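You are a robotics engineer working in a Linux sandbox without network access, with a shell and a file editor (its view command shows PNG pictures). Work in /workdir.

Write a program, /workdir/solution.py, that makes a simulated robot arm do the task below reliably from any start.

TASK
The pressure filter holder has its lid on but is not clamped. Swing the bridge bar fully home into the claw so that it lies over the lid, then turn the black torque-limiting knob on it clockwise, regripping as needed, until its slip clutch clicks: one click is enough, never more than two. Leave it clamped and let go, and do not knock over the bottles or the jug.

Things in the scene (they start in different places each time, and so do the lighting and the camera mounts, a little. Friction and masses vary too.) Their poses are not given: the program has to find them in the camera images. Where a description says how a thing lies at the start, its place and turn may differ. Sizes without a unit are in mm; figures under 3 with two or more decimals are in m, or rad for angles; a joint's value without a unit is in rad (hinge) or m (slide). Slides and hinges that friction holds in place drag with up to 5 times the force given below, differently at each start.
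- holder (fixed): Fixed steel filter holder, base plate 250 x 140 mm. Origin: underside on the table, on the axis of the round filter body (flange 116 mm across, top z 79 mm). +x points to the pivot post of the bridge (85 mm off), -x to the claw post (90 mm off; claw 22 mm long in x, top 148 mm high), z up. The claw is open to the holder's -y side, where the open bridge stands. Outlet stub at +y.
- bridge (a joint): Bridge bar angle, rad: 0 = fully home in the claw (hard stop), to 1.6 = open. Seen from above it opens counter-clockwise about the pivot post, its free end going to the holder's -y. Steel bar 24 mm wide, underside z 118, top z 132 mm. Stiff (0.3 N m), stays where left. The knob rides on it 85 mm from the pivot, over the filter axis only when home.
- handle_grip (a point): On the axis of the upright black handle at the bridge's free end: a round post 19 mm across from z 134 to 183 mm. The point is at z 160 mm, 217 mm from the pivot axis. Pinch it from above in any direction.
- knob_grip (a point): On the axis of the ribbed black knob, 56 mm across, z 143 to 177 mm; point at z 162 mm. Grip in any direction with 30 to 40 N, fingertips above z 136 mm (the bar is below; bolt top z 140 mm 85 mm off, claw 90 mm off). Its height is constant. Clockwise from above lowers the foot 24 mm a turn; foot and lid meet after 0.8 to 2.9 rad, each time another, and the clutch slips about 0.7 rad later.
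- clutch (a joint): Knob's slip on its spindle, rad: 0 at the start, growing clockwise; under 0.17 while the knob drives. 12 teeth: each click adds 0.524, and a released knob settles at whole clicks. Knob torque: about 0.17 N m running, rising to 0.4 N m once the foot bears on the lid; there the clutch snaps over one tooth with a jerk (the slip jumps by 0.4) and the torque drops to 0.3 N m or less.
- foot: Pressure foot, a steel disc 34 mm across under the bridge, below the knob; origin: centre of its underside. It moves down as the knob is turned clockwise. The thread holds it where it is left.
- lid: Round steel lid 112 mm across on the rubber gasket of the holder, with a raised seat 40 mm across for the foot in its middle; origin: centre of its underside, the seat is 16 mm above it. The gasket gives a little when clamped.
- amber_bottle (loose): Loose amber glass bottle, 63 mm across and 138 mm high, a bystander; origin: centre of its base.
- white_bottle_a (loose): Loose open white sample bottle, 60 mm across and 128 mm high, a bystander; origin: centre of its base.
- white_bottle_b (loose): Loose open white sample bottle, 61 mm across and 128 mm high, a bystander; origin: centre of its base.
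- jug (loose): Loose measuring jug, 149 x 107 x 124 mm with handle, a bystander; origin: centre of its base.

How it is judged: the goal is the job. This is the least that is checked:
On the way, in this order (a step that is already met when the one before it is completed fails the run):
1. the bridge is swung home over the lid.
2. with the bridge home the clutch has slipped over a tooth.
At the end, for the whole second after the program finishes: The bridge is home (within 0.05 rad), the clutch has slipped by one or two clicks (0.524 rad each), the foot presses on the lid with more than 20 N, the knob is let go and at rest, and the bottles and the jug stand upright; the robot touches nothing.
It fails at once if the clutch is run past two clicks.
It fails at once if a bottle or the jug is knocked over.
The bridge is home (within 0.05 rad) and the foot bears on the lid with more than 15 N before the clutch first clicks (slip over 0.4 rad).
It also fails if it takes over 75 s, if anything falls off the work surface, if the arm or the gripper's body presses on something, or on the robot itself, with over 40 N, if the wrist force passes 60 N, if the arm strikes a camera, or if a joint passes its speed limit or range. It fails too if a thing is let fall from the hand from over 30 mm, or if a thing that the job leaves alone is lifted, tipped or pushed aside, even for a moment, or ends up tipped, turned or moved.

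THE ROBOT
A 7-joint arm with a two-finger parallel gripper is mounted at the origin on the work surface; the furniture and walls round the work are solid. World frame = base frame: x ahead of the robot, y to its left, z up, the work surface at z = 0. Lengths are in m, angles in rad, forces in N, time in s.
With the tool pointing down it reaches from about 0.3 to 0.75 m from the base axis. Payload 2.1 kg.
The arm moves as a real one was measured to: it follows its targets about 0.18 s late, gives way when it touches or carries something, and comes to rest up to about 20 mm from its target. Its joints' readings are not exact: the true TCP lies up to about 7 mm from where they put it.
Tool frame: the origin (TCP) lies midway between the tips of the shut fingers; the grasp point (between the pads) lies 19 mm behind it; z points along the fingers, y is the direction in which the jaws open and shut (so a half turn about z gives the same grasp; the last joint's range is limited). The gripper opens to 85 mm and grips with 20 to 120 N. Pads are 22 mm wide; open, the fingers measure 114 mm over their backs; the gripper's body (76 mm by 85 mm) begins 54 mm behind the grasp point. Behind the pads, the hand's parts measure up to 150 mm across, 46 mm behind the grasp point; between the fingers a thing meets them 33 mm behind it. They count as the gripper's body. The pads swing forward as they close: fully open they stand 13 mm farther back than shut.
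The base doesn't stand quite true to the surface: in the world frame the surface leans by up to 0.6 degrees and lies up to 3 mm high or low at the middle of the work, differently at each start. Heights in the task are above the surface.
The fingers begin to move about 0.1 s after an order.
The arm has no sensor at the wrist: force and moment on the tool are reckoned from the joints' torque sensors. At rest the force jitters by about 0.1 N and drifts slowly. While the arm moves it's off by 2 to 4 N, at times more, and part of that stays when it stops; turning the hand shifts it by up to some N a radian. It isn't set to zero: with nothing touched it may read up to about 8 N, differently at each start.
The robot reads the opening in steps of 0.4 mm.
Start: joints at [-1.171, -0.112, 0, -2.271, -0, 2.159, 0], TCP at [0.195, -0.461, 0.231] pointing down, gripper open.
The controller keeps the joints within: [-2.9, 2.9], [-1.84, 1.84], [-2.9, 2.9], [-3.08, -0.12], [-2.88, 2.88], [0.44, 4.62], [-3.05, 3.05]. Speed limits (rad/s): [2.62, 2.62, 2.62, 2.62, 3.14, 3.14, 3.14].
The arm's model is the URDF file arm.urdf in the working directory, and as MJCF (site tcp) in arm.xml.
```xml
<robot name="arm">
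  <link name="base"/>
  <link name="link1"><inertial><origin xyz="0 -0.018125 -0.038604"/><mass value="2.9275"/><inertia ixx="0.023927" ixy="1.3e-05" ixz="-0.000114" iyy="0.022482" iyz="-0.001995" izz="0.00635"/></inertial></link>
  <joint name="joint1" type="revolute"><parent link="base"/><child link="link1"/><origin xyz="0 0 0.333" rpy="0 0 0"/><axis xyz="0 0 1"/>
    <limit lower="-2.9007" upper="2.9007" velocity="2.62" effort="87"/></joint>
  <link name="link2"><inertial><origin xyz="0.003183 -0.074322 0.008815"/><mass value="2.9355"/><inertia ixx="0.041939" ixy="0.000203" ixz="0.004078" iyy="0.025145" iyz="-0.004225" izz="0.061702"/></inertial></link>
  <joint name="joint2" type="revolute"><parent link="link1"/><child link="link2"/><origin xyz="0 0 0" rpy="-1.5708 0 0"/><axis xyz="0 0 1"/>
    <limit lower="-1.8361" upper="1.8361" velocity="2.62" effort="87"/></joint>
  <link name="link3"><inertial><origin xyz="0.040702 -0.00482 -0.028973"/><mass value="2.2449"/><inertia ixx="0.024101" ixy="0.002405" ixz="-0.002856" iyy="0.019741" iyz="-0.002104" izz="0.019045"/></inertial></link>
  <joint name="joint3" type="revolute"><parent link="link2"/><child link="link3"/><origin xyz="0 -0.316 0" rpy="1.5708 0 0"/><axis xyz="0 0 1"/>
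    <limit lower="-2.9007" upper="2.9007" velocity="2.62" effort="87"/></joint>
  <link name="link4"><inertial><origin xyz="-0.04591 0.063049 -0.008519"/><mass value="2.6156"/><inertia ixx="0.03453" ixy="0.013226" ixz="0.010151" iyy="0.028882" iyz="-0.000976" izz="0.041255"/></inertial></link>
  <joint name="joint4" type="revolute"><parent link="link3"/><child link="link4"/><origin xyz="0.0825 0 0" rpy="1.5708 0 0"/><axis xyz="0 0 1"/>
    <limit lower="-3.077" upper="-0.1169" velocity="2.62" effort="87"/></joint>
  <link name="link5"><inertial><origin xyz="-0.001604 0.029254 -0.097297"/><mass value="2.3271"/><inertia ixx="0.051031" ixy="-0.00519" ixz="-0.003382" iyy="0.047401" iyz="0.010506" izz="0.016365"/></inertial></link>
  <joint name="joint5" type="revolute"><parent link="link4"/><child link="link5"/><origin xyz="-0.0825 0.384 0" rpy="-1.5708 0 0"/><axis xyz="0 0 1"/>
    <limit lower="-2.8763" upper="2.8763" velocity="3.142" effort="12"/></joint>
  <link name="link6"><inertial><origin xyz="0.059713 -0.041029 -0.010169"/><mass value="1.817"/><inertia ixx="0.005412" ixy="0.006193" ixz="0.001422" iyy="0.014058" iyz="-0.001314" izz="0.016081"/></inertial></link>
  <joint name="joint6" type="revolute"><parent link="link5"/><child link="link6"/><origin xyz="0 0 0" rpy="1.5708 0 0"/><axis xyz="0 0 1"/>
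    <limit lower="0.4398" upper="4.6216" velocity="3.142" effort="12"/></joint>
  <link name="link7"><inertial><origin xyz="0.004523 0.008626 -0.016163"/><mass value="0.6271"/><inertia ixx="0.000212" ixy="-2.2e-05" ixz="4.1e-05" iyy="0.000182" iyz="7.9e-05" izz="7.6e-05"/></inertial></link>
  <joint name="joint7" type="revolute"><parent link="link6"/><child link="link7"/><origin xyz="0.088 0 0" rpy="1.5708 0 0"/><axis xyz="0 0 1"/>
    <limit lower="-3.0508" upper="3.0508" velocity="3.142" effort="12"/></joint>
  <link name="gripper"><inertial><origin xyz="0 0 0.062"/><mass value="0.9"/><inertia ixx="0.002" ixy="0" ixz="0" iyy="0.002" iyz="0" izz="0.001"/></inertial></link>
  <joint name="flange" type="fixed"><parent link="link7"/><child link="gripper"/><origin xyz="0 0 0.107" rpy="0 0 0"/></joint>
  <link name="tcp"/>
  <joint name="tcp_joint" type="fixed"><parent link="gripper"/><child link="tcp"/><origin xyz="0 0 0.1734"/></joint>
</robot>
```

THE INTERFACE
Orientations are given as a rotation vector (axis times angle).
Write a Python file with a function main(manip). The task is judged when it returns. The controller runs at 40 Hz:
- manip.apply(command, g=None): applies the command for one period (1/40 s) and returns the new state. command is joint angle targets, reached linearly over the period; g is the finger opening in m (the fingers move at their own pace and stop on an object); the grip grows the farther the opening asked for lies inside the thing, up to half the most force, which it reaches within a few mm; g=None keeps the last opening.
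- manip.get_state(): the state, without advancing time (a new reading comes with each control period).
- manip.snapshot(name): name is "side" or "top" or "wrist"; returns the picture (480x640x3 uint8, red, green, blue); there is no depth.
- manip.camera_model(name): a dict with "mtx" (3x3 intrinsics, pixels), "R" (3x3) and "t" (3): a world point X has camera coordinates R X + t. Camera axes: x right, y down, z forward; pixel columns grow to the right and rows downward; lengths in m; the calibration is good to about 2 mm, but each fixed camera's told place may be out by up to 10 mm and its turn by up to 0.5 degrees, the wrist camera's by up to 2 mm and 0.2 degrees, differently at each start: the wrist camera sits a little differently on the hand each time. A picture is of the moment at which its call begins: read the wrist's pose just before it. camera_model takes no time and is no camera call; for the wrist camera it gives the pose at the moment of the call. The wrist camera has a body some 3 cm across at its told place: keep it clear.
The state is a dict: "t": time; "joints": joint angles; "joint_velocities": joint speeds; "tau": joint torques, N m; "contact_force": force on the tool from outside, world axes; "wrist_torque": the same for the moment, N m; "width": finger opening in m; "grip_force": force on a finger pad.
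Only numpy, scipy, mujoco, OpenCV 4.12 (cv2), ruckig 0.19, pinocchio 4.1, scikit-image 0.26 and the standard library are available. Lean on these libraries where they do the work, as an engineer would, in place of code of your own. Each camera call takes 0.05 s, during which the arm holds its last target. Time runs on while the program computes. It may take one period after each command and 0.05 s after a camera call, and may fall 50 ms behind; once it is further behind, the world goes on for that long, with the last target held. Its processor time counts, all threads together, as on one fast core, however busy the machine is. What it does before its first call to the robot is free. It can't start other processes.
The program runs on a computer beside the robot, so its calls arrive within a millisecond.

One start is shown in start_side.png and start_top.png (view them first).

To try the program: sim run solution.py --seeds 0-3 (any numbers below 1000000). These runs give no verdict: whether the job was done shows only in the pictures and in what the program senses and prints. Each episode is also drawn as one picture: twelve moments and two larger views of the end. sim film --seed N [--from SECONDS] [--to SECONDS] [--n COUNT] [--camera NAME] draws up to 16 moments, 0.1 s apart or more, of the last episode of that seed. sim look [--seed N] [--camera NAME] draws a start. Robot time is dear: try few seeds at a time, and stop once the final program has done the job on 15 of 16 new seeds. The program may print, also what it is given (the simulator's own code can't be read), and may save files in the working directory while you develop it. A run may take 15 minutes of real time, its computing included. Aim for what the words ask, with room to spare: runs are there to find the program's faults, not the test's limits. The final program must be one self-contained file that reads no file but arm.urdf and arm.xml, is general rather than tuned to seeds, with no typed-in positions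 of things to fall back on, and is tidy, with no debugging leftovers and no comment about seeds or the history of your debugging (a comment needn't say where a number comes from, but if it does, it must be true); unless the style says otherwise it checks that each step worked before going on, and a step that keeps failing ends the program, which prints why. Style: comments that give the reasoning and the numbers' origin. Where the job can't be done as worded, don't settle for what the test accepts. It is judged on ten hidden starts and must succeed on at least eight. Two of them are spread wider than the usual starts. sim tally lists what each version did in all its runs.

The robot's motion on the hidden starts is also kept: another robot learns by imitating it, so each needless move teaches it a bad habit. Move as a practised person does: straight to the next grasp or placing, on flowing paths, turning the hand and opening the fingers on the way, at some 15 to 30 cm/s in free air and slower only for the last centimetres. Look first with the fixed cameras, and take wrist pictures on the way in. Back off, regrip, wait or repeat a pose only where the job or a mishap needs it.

View /workdir/start_side.png

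View /workdir/start_top.png

```bash
cd /workdir; ls -la; cat arm.xml; sim --help; sim run --help; sim look --help; sim film --help; nproc
```

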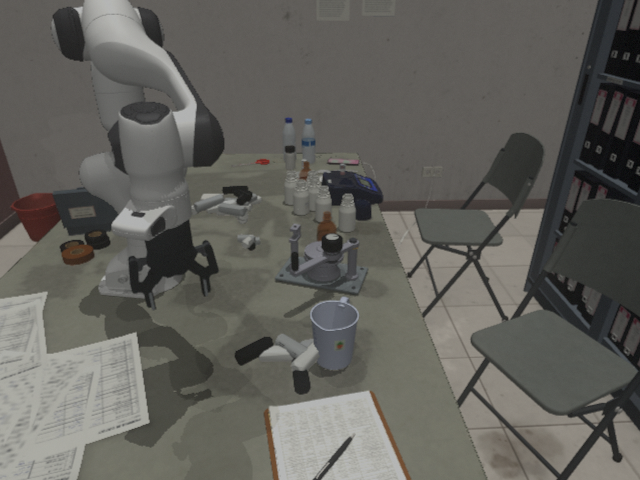

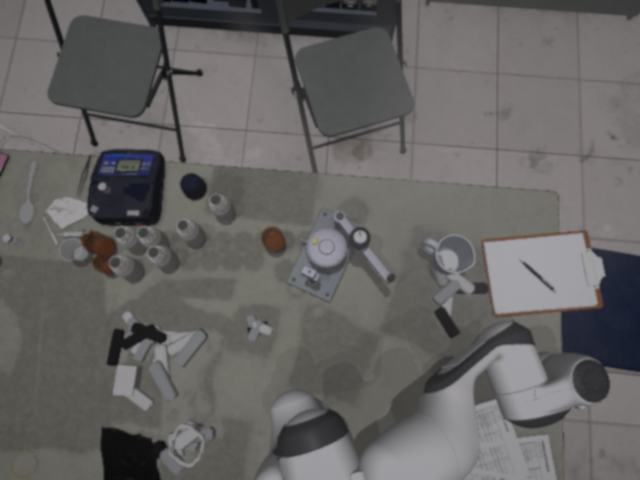

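```text
total 716
drwxr-xr-x  3 agent agent   4096 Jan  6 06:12 .
drwxr-xr-x 23 root  root    4096 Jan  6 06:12 ..
-rw-r--r--  1 agent agent   3548 Jan  1  1970 arm.urdf
-rw-r--r--  1 agent agent   2521 Jan  1  1970 arm.xml
drwxr-xr-x  2 agent agent   4096 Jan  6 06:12 pics
-rw-r--r--  1 agent agent 410678 Jan  1  1970 start_side.png
-rw-r--r--  1 agent agent 298131 Jan  1  1970 start_top.png
<mujoco model="arm">
  <compiler angle="radian" eulerseq="XYZ"/>
  <worldbody>
    <body name="link1" pos="0 0 0.333" euler="0 0 0">
      <joint name="joint1" axis="0 0 1" range="-2.9007 2.9007" armature="0.0347"/>
      <inertial pos="0 -0.018125 -0.038604" mass="2.9275" fullinertia="0.023927 0.022482 0.00635 1.3e-05 -0.000114 -0.001995"/>
      <body name="link2" pos="0 0 0" euler="-1.5708 0 0">
        <joint name="joint2" axis="0 0 1" range="-1.8361 1.8361" armature="0.0878"/>
        <inertial pos="0.003183 -0.074322 0.008815" mass="2.9355" fullinertia="0.041939 0.025145 0.061702 0.000203 0.004078 -0.004225"/>
        <body name="link3" pos="0 -0.316 0" euler="1.5708 0 0">
          <joint name="joint3" axis="0 0 1" range="-2.9007 2.9007" armature="0.0958"/>
          <inertial pos="0.040702 -0.00482 -0.028973" mass="2.2449" fullinertia="0.024101 0.019741 0.019045 0.002405 -0.002856 -0.002104"/>
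          <body name="link4" pos="0.0825 0 0" euler="1.5708 0 0">
            <joint name="joint4" axis="0 0 1" range="-3.077 -0.1169" armature="0.032"/>
            <inertial pos="-0.04591 0.063049 -0.008519" mass="2.6156" fullinertia="0.03453 0.028882 0.041255 0.013226 0.010151 -0.000976"/>
            <body name="link5" pos="-0.0825 0.384 0" euler="-1.5708 0 0">
              <joint name="joint5" axis="0 0 1" range="-2.8763 2.8763" armature="0.0621"/>
              <inertial pos="-0.001604 0.029254 -0.097297" mass="2.3271" fullinertia="0.051031 0.047401 0.016365 -0.00519 -0.003382 0.010506"/>
              <body name="link6" pos="0 0 0" euler="1.5708 0 0">
                <joint name="joint6" axis="0 0 1" range="0.4398 4.6216" armature="0.0664"/>
                <inertial pos="0.059713 -0.041029 -0.010169" mass="1.817" fullinertia="0.005412 0.014058 0.016081 0.006193 0.001422 -0.001314"/>
                <body name="link7" pos="0.088 0 0" euler="1.5708 0 0">
                  <joint name="joint7" axis="0 0 1" range="-3.0508 3.0508" armature="0.021"/>
                  <inertial pos="0.004523 0.008626 -0.016163" mass="0.6271" fullinertia="0.000212 0.000182 7.6e-05 -2.2e-05 4.1e-05 7.9e-05"/>
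                  <body name="gripper" pos="0 0 0.107" euler="0 0 0">
                    <inertial pos="0 0 0.062" mass="0.9" diaginertia="0.002 0.002 0.001"/>
                    <site name="tcp" pos="0 0 0.1734"/>
                  </body>
                </body>
              </body>
            </body>
          </body>
        </body>
      </body>
    </body>
  </worldbody>
</mujoco>usage: sim [-h] {run,look,film,tally} ...

positional arguments:
  {run,look,film,tally}

options:
  -h, --help            show this help message and exit
usage: sim run [-h] [--seeds SEEDS] [--film] program

positional arguments:
  program

options:
  -h, --help     show this help message and exit
  --seeds SEEDS
  --film
usage: sim look [-h] [--seed SEED] [--camera CAMERA]

options:
  -h, --help       show this help message and exit
  --seed SEED
  --camera CAMERA
usage: sim film [-h] [--seed SEED] [--from START] [--to STOP] [--n N]
                [--camera CAMERA]

options:
  -h, --help       show this help message and exit
  --seed SEED
  --from START
  --to STOP
  --n N
  --camera CAMERA
4
```

```bash
cd /workdir; for s in 0 1 2; do sim look --seed $s; done; sim look --seed 0 --camera wrist; ls pics; sim tally
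```

```text
picture: /workdir/pics/look_1.png
picture: /workdir/pics/look_2.png
picture: /workdir/pics/look_3.png
picture: /workdir/pics/look_4.png
look_1.png
look_2.png
look_3.png
look_4.png
no runs yet
```

View /workdir/pics/look_1.png

View /workdir/pics/look_2.png

View /workdir/pics/look_4.png

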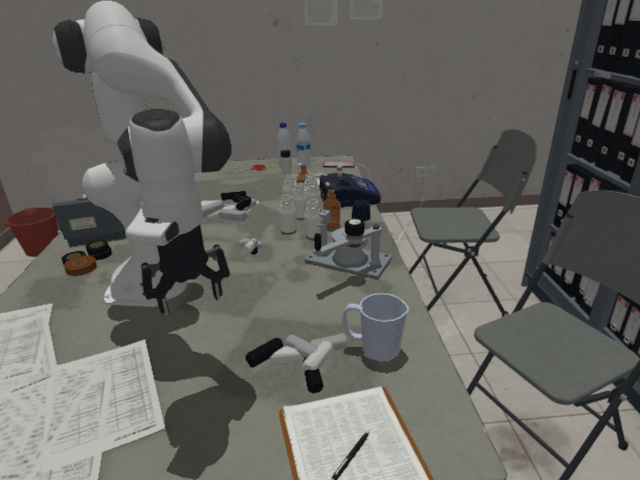

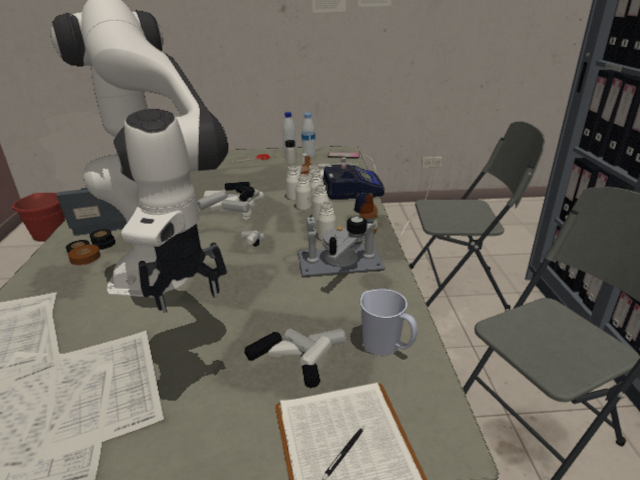

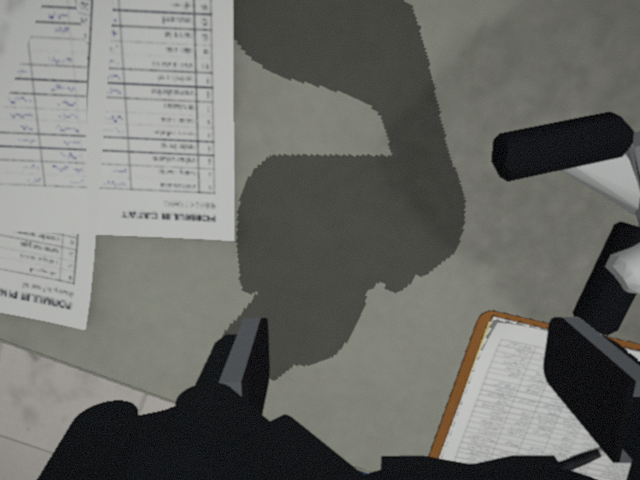

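```bash
cd /workdir; mkdir -p data; cat > probe0.py <<'E'
import numpy as np, pickle, time
def main(manip):
    d={'state':manip.get_state()}
    for c in ('top','side','wrist'):
        d[c]=(manip.camera_model(c),manip.snapshot(c))
    import hashlib
    k=hashlib.md5(d['top'][1].tobytes()).hexdigest()[:6]
    pickle.dump(d,open(f'data/s_{k}.pkl','wb'))
    print('KEY',k)
    np.set_printoptions(precision=4,suppress=True)
    for c in ('top','side','wrist'):
        m=d[c][0]; R=np.array(m['R']); print(c,np.array(m['mtx']).ravel()[[0,2,4,5]],-R.T@np.array(m['t']),R.ravel())
    print(d['state'])
E
time sim run probe0.py --seeds 0-1; ls data
```

```text
seed 0: ran (1.45 s)
  peaks (forces smoothed over 0.04 s; joint_speed as a share of its limit): {'wrist_N': 0.05, 'joint_speed': 0.0}
  printed:
    KEY f8342b
    top [484.1709 324.7384 484.1709 245.7551] [0.2412 0.0053 1.409 ] [-0.0074 -1.     -0.0048 -0.9794  0.0082 -0.2016  0.2016  0.0033 -0.9795]
    side [459.7302 327.0274 459.7302 243.2062] [ 0.3879 -1.1724  0.7209] [ 0.9952 -0.0952 -0.0244 -0.0652 -0.4544 -0.8884  0.0735  0.8857 -0.4585]
    wrist [462.9862 324.8251 462.9862 240.2997] [ 0.1443 -0.4072  0.3722] [ 0.9211  0.3893 -0.0006  0.3754 -0.8877  0.2665  0.1032 -0.2457 -0.9638]
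    {'t': 0.0, 'joints': array([-1.171 , -0.1114,  0.    , -2.2735,  0.    ,  2.1591,  0.    ]), 'joint_velocities': array([-0.0021, -0.0008, -0.0013,  0.0002,  0.001 ,  0.0031,  0.0001]), 'tau': array([ -0.9693, -27.9085,  -1.0123,  24.4326,   0.4616,   2.871 ,
             0.0769]), 'contact_force': array([ 1.2898,  1.1718, -1.8794]), 'wrist_torque': array([ 0.182 , -0.1296,  0.0434]), 'grip_force': 0.0, 'width': 0.085579}
seed 1: ran (1.45 s)
  peaks (forces smoothed over 0.04 s; joint_speed as a share of its limit): {'wrist_N': 0.06, 'joint_speed': 0.0}
  printed:
    KEY 91094a
    top [484.1709 324.7384 484.1709 245.7551] [0.2473 0.0047 1.4005] [-0.0189 -0.9998  0.0014 -0.9853  0.0183 -0.17    0.1699 -0.0046 -0.9854]
    side [459.7302 327.0274 459.7302 243.2062] [ 0.4117 -1.1633  0.7495] [ 0.9967 -0.0789 -0.0197 -0.0562 -0.4924 -0.8685  0.0589  0.8668 -0.4952]
    wrist [462.9862 324.8251 462.9862 240.2997] [ 0.1443 -0.4072  0.3722] [ 0.9211  0.3893 -0.0006  0.3754 -0.8877  0.2665  0.1032 -0.2457 -0.9638]
    {'t': 0.0, 'joints': array([-1.171 , -0.1114,  0.    , -2.2735,  0.    ,  2.1591, -0.    ]), 'joint_velocities': array([-0.0017, -0.0003,  0.0025,  0.0014,  0.0012,  0.0016,  0.0014]), 'tau': array([  0.6899, -27.2777,   0.6807,  23.1223,   0.7395,   2.3826,
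            -0.0064]), 'contact_force': array([-0.1867, -2.0492, -0.5098]), 'wrist_torque': array([-0.0104,  0.005 , -0.0345]), 'grip_force': 0.0, 'width': 0.085579}
2 run
s_91094a.pkl
s_f8342b.pkl

real	0m8.567s
user	0m0.052s
sys	0m0.020s
```

```bash
cd /workdir; mv data/s_f8342b.pkl data/s0.pkl; mv data/s_91094a.pkl data/s1.pkl
sim run probe0.py --seeds 2-13 | grep -E "^seed|KEY" | paste - - | awk '{gsub(":","",$2); system("mv data/s_"$NF".pkl data/s"$2".pkl")}'; ls data
cat > v.py <<'E'
import pickle,cv2,numpy as np
T=[];S=[]
for i in range(12):
    d=pickle.load(open(f'data/s{i}.pkl','rb'))
    T.append(cv2.resize(d['top'][1][160:340,220:440],None,fx=2,fy=2,interpolation=cv2.INTER_CUBIC))
    S.append(cv2.resize(d['side'][1][180:330,250:430],None,fx=2.5,fy=2.5,interpolation=cv2.INTER_CUBIC))
for n,L in (('t',T),('s',S)):
    cv2.imwrite(f'pics/m{n}.png',np.vstack([np.hstack(L[i:i+4]) for i in (0,4,8)])[...,::-1])
E
python v.py
```

View /workdir/pics/mt.png

View /workdir/pics/ms.png

```text
s0.pkl
s1.pkl
s10.pkl
s11.pkl
s12.pkl
s13.pkl
s2.pkl
s3.pkl
s4.pkl
s5.pkl
s6.pkl
s7.pkl
s8.pkl
s9.pkl
```

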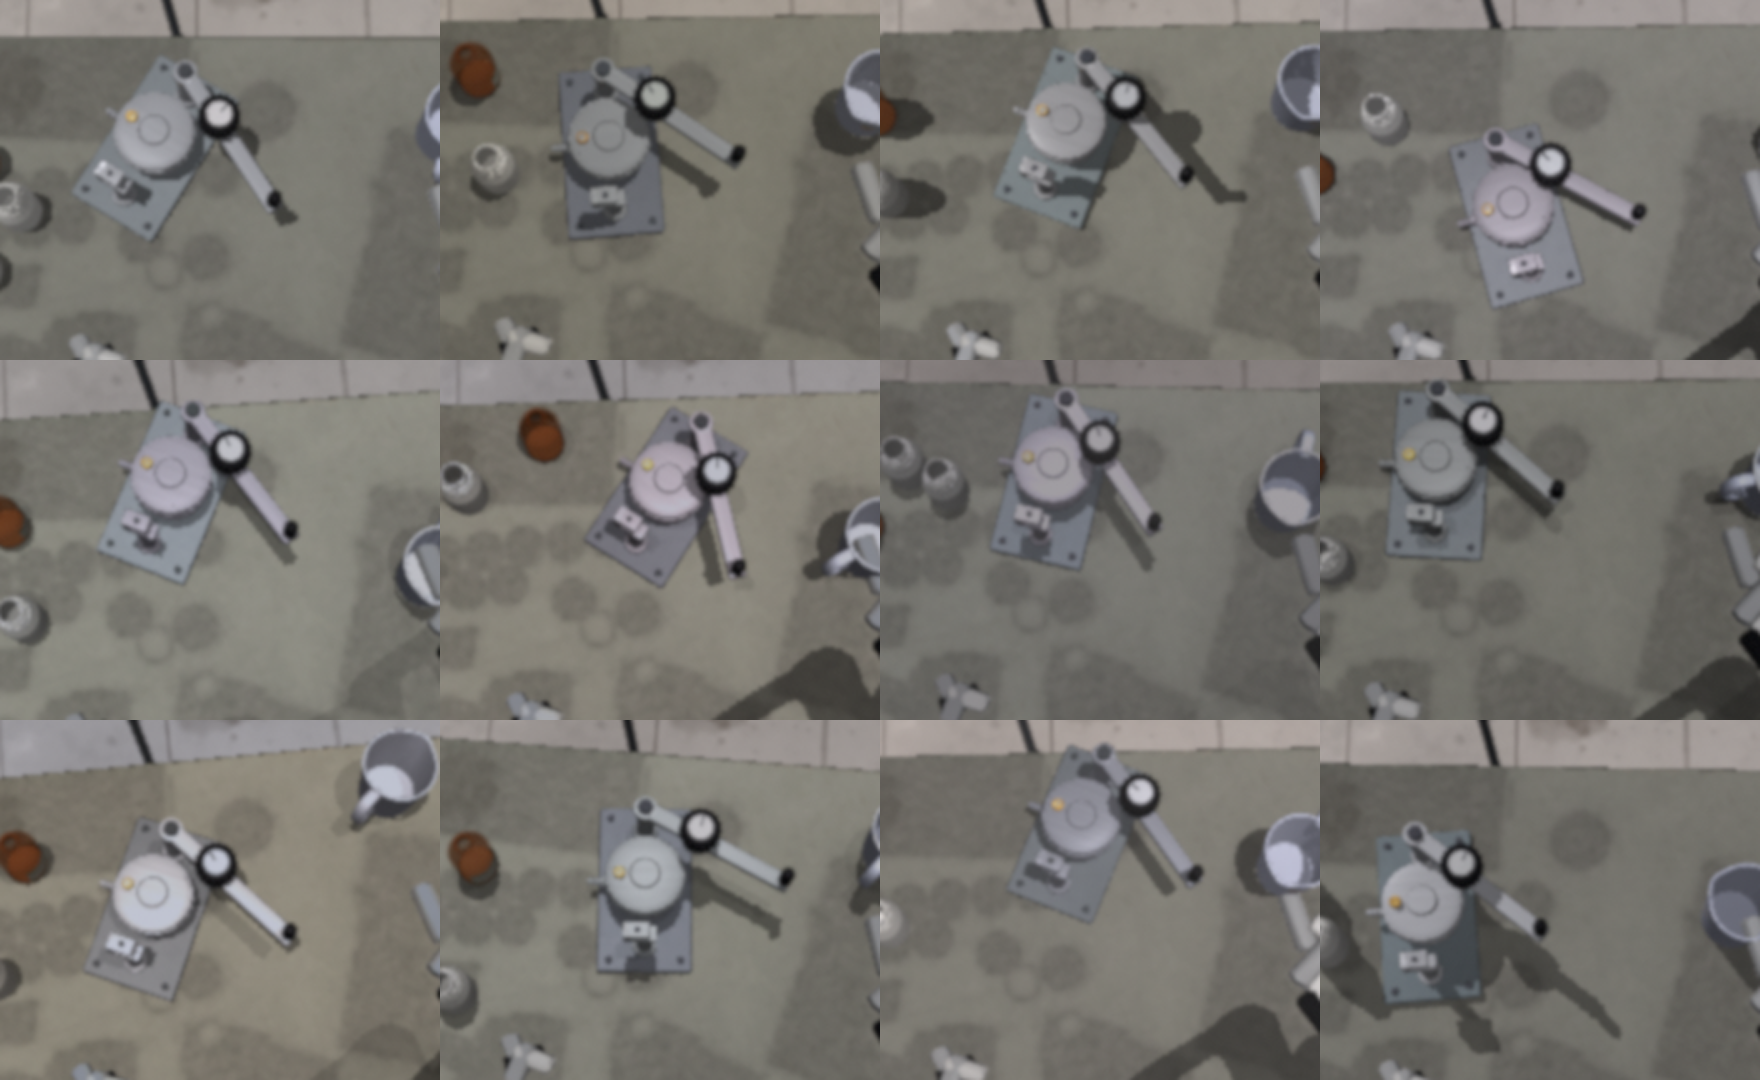

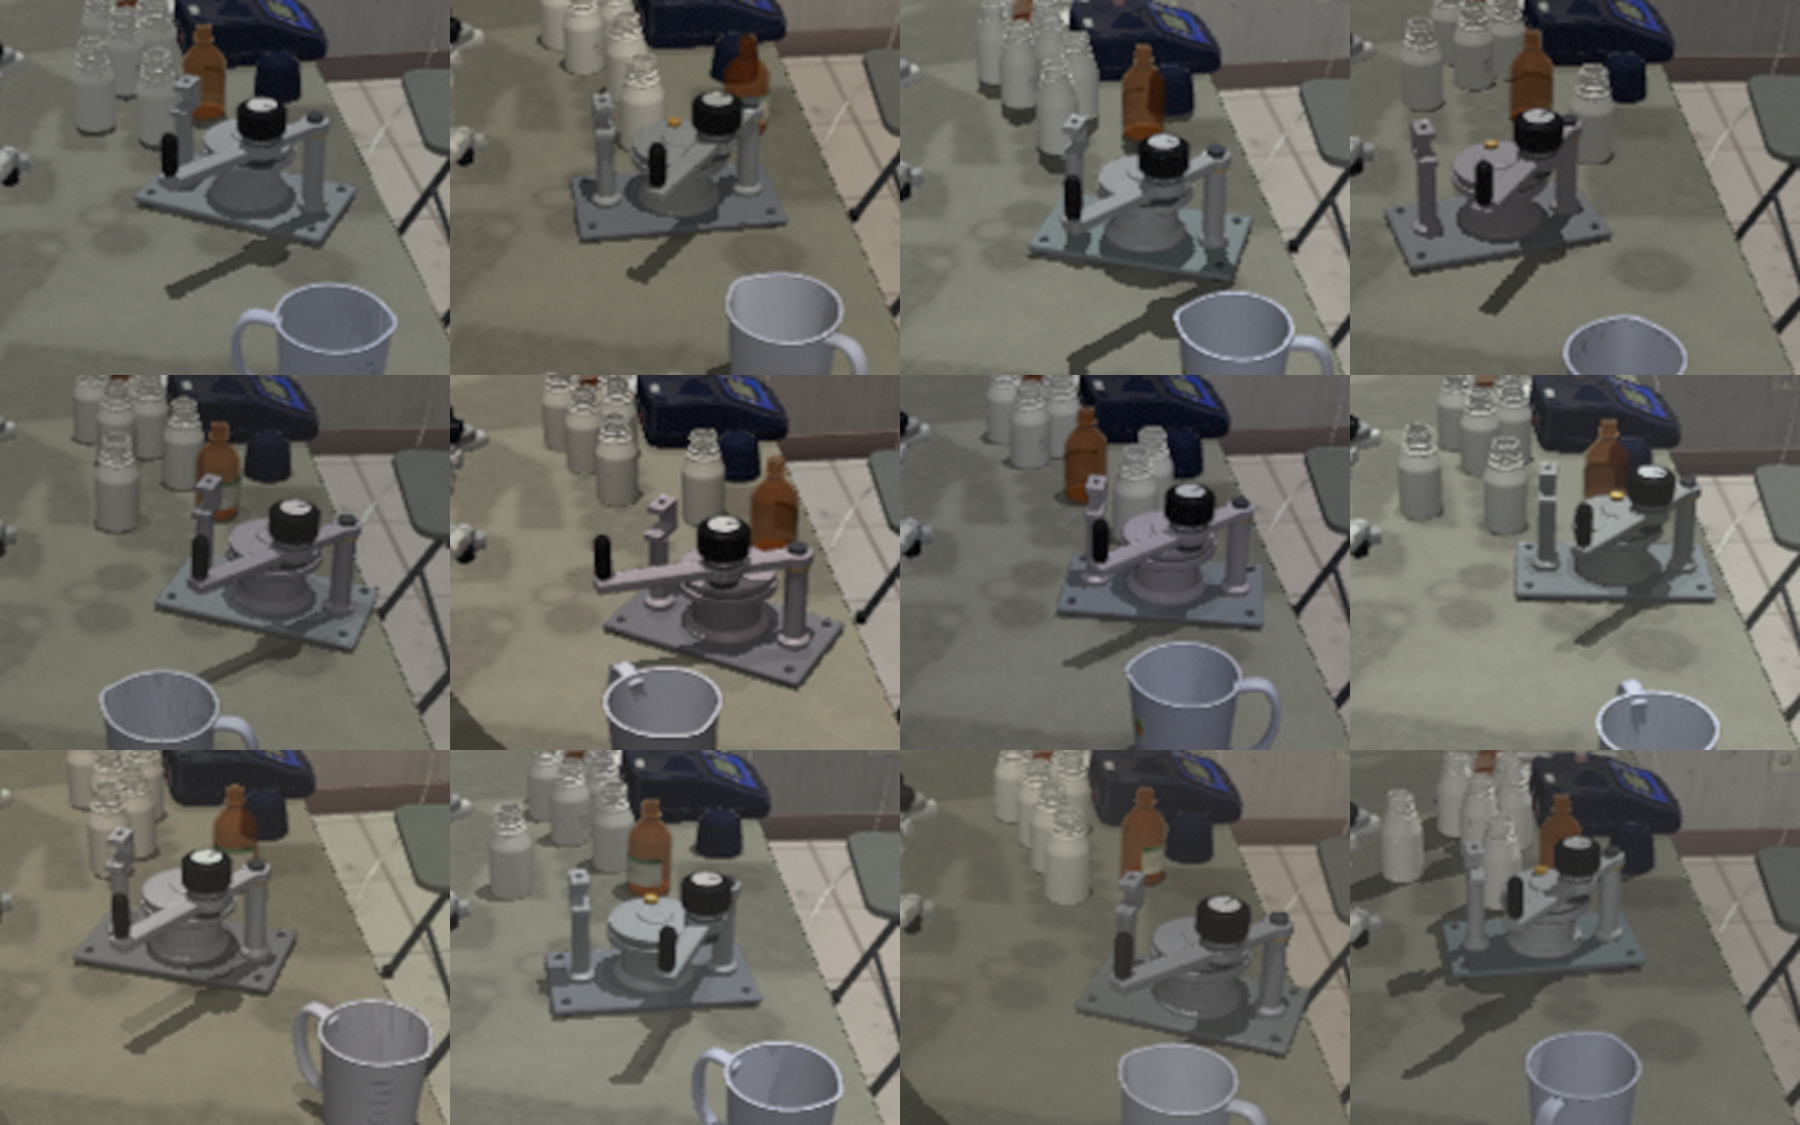

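```bash
cd /workdir; cat > vis.py <<'E'
import numpy as np, cv2
from scipy import ndimage
from skimage.feature import peak_local_max
def project(cam,P):
    c=np.asarray(P)@np.asarray(cam['R']).T+cam['t']
    u=c@np.asarray(cam['mtx']).T
    return u[...,:2]/u[...,2:]
def rectify(img,cam,corner,z,step,shape):
    K,R,t=(np.asarray(cam[k]) for k in ('mtx','R','t'))
    H=K@np.column_stack([R[:,0]*step,R[:,1]*step,R@[corner[0],corner[1],z]+t])
    return cv2.warpPerspective(img,H,shape,flags=cv2.INTER_CUBIC|cv2.WARP_INVERSE_MAP,borderMode=cv2.BORDER_REPLICATE)
def unit(a): return np.stack([np.cos(a),np.sin(a)],-1)
def sample(g,cam,xy,z):
    P=np.concatenate([xy,np.broadcast_to(z,xy.shape[:-1])[...,None]],-1)
    u=project(cam,P)
    return ndimage.map_coordinates(g,[u[...,1],u[...,0]],order=1,mode='nearest')
def find_bridge(img,cam):
    g=np.log(img.max(2).astype(np.float32)+10)
    step=.002;c=np.array([.15,-.6])
    r=rectify(g,cam,c,.177,step,(350,600))
    yy,xx=np.mgrid[-18:19,-18:19]*step;d=np.hypot(xx,yy)
    T=np.where(d<.017,1,np.where(d<.028,-1,.5)).astype(np.float32)
    T=cv2.GaussianBlur(T,(0,0),1.2)
    s=cv2.matchTemplate(r,T,cv2.TM_CCOEFF_NORMED)
    out=[]
    for p in peak_local_max(s,min_distance=8,num_peaks=4):
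        k=c+(p[::-1]+18)*step
        a=np.arange(0,2*np.pi,.01)
        h=k+.132*unit(a)
        ring=unit(np.arange(12)*np.pi/6)
        inner=sample(g,cam,h[:,None]+.005*ring,.172).mean(1)
        outer=np.percentile(sample(g,cam,h[:,None]+.022*ring,.165),30,axis=1)
        i=np.argmax(outer-inner)
        out.append((s[tuple(p)],(outer-inner)[i],k,a[i]))
    return out
if __name__=='__main__':
    import pickle,time
    L=[]
    for i in range(14):
        d=pickle.load(open(f'data/s{i}.pkl','rb'));cam,img=d['top']
        t=time.time();o=find_bridge(img,cam)
        print(i,round(time.time()-t,3),[(round(float(a),2),round(float(b),2)) for a,b,_,_ in o],o[0][2:])
        k,a=o[0][2:]
        p=k-.085*unit(a)
        if i in(3,8,9): L.append(rectify(img,cam,p-[.27,.22],.095,.0006,(560,650)))
    cv2.imwrite('pics/r.png',np.hstack(L)[::-1,:,::-1])
E
python vis.py
```

View /workdir/pics/r.png

```text
0 0.053 [(0.74, 1.18), (0.55, 0.75), (0.48, 0.41), (0.48, 0.32)] (array([ 0.57 , -0.002]), np.float64(3.72))
1 0.048 [(0.79, 1.37), (0.5, 0.37), (0.49, 0.79), (0.42, 0.41)] (array([ 0.558, -0.008]), np.float64(4.08))
2 0.045 [(0.71, 0.93), (0.46, 0.76), (0.45, 0.78), (0.44, 0.21)] (array([ 0.58 , -0.052]), np.float64(3.75))
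3 0.048 [(0.81, 1.02), (0.5, 0.76), (0.48, 0.34), (0.46, 0.55)] (array([ 0.484, -0.032]), np.float64(4.19))
4 0.049 [(0.77, 1.28), (0.51, 0.75), (0.51, 0.48), (0.49, 0.83)] (array([ 0.6  , -0.044]), np.float64(3.7))
5 0.047 [(0.77, 1.2), (0.56, 0.68), (0.51, 0.75), (0.45, 0.23)] (array([ 0.56 , -0.098]), np.float64(3.31))
6 0.055 [(0.79, 0.85), (0.5, 0.61), (0.46, 0.67), (0.44, 0.29)] (array([ 0.596, -0.022]), np.float64(3.75))
7 0.063 [(0.71, 1.22), (0.52, 0.1), (0.51, 0.8), (0.5, 0.33)] (array([0.618, 0.036]), np.float64(3.95))
8 0.058 [(0.76, 1.12), (0.52, 0.5), (0.5, 0.72), (0.41, 1.12)] (array([ 0.522, -0.026]), np.float64(3.87))
9 0.049 [(0.77, 1.31), (0.49, 0.82), (0.41, 0.12), (0.4, 0.29)] (array([ 0.58 , -0.046]), np.float64(4.25))
10 0.055 [(0.76, 1.01), (0.54, 0.02), (0.48, 0.02), (0.46, 0.63)] (array([ 0.612, -0.092]), np.float64(3.69))
11 0.041 [(0.81, 1.13), (0.46, 0.29), (0.45, 0.81), (0.43, 0.16)] (array([0.52, 0.09]), np.float64(4.04))
12 0.046 [(0.78, 1.25), (0.53, 0.38), (0.51, 0.79), (0.46, 0.72)] (array([ 0.532, -0.034]), np.float64(3.74))
13 0.047 [(0.77, 0.74), (0.51, 0.17), (0.47, 0.58), (0.45, 0.64)] (array([0.614, 0.034]), np.float64(3.58))
```

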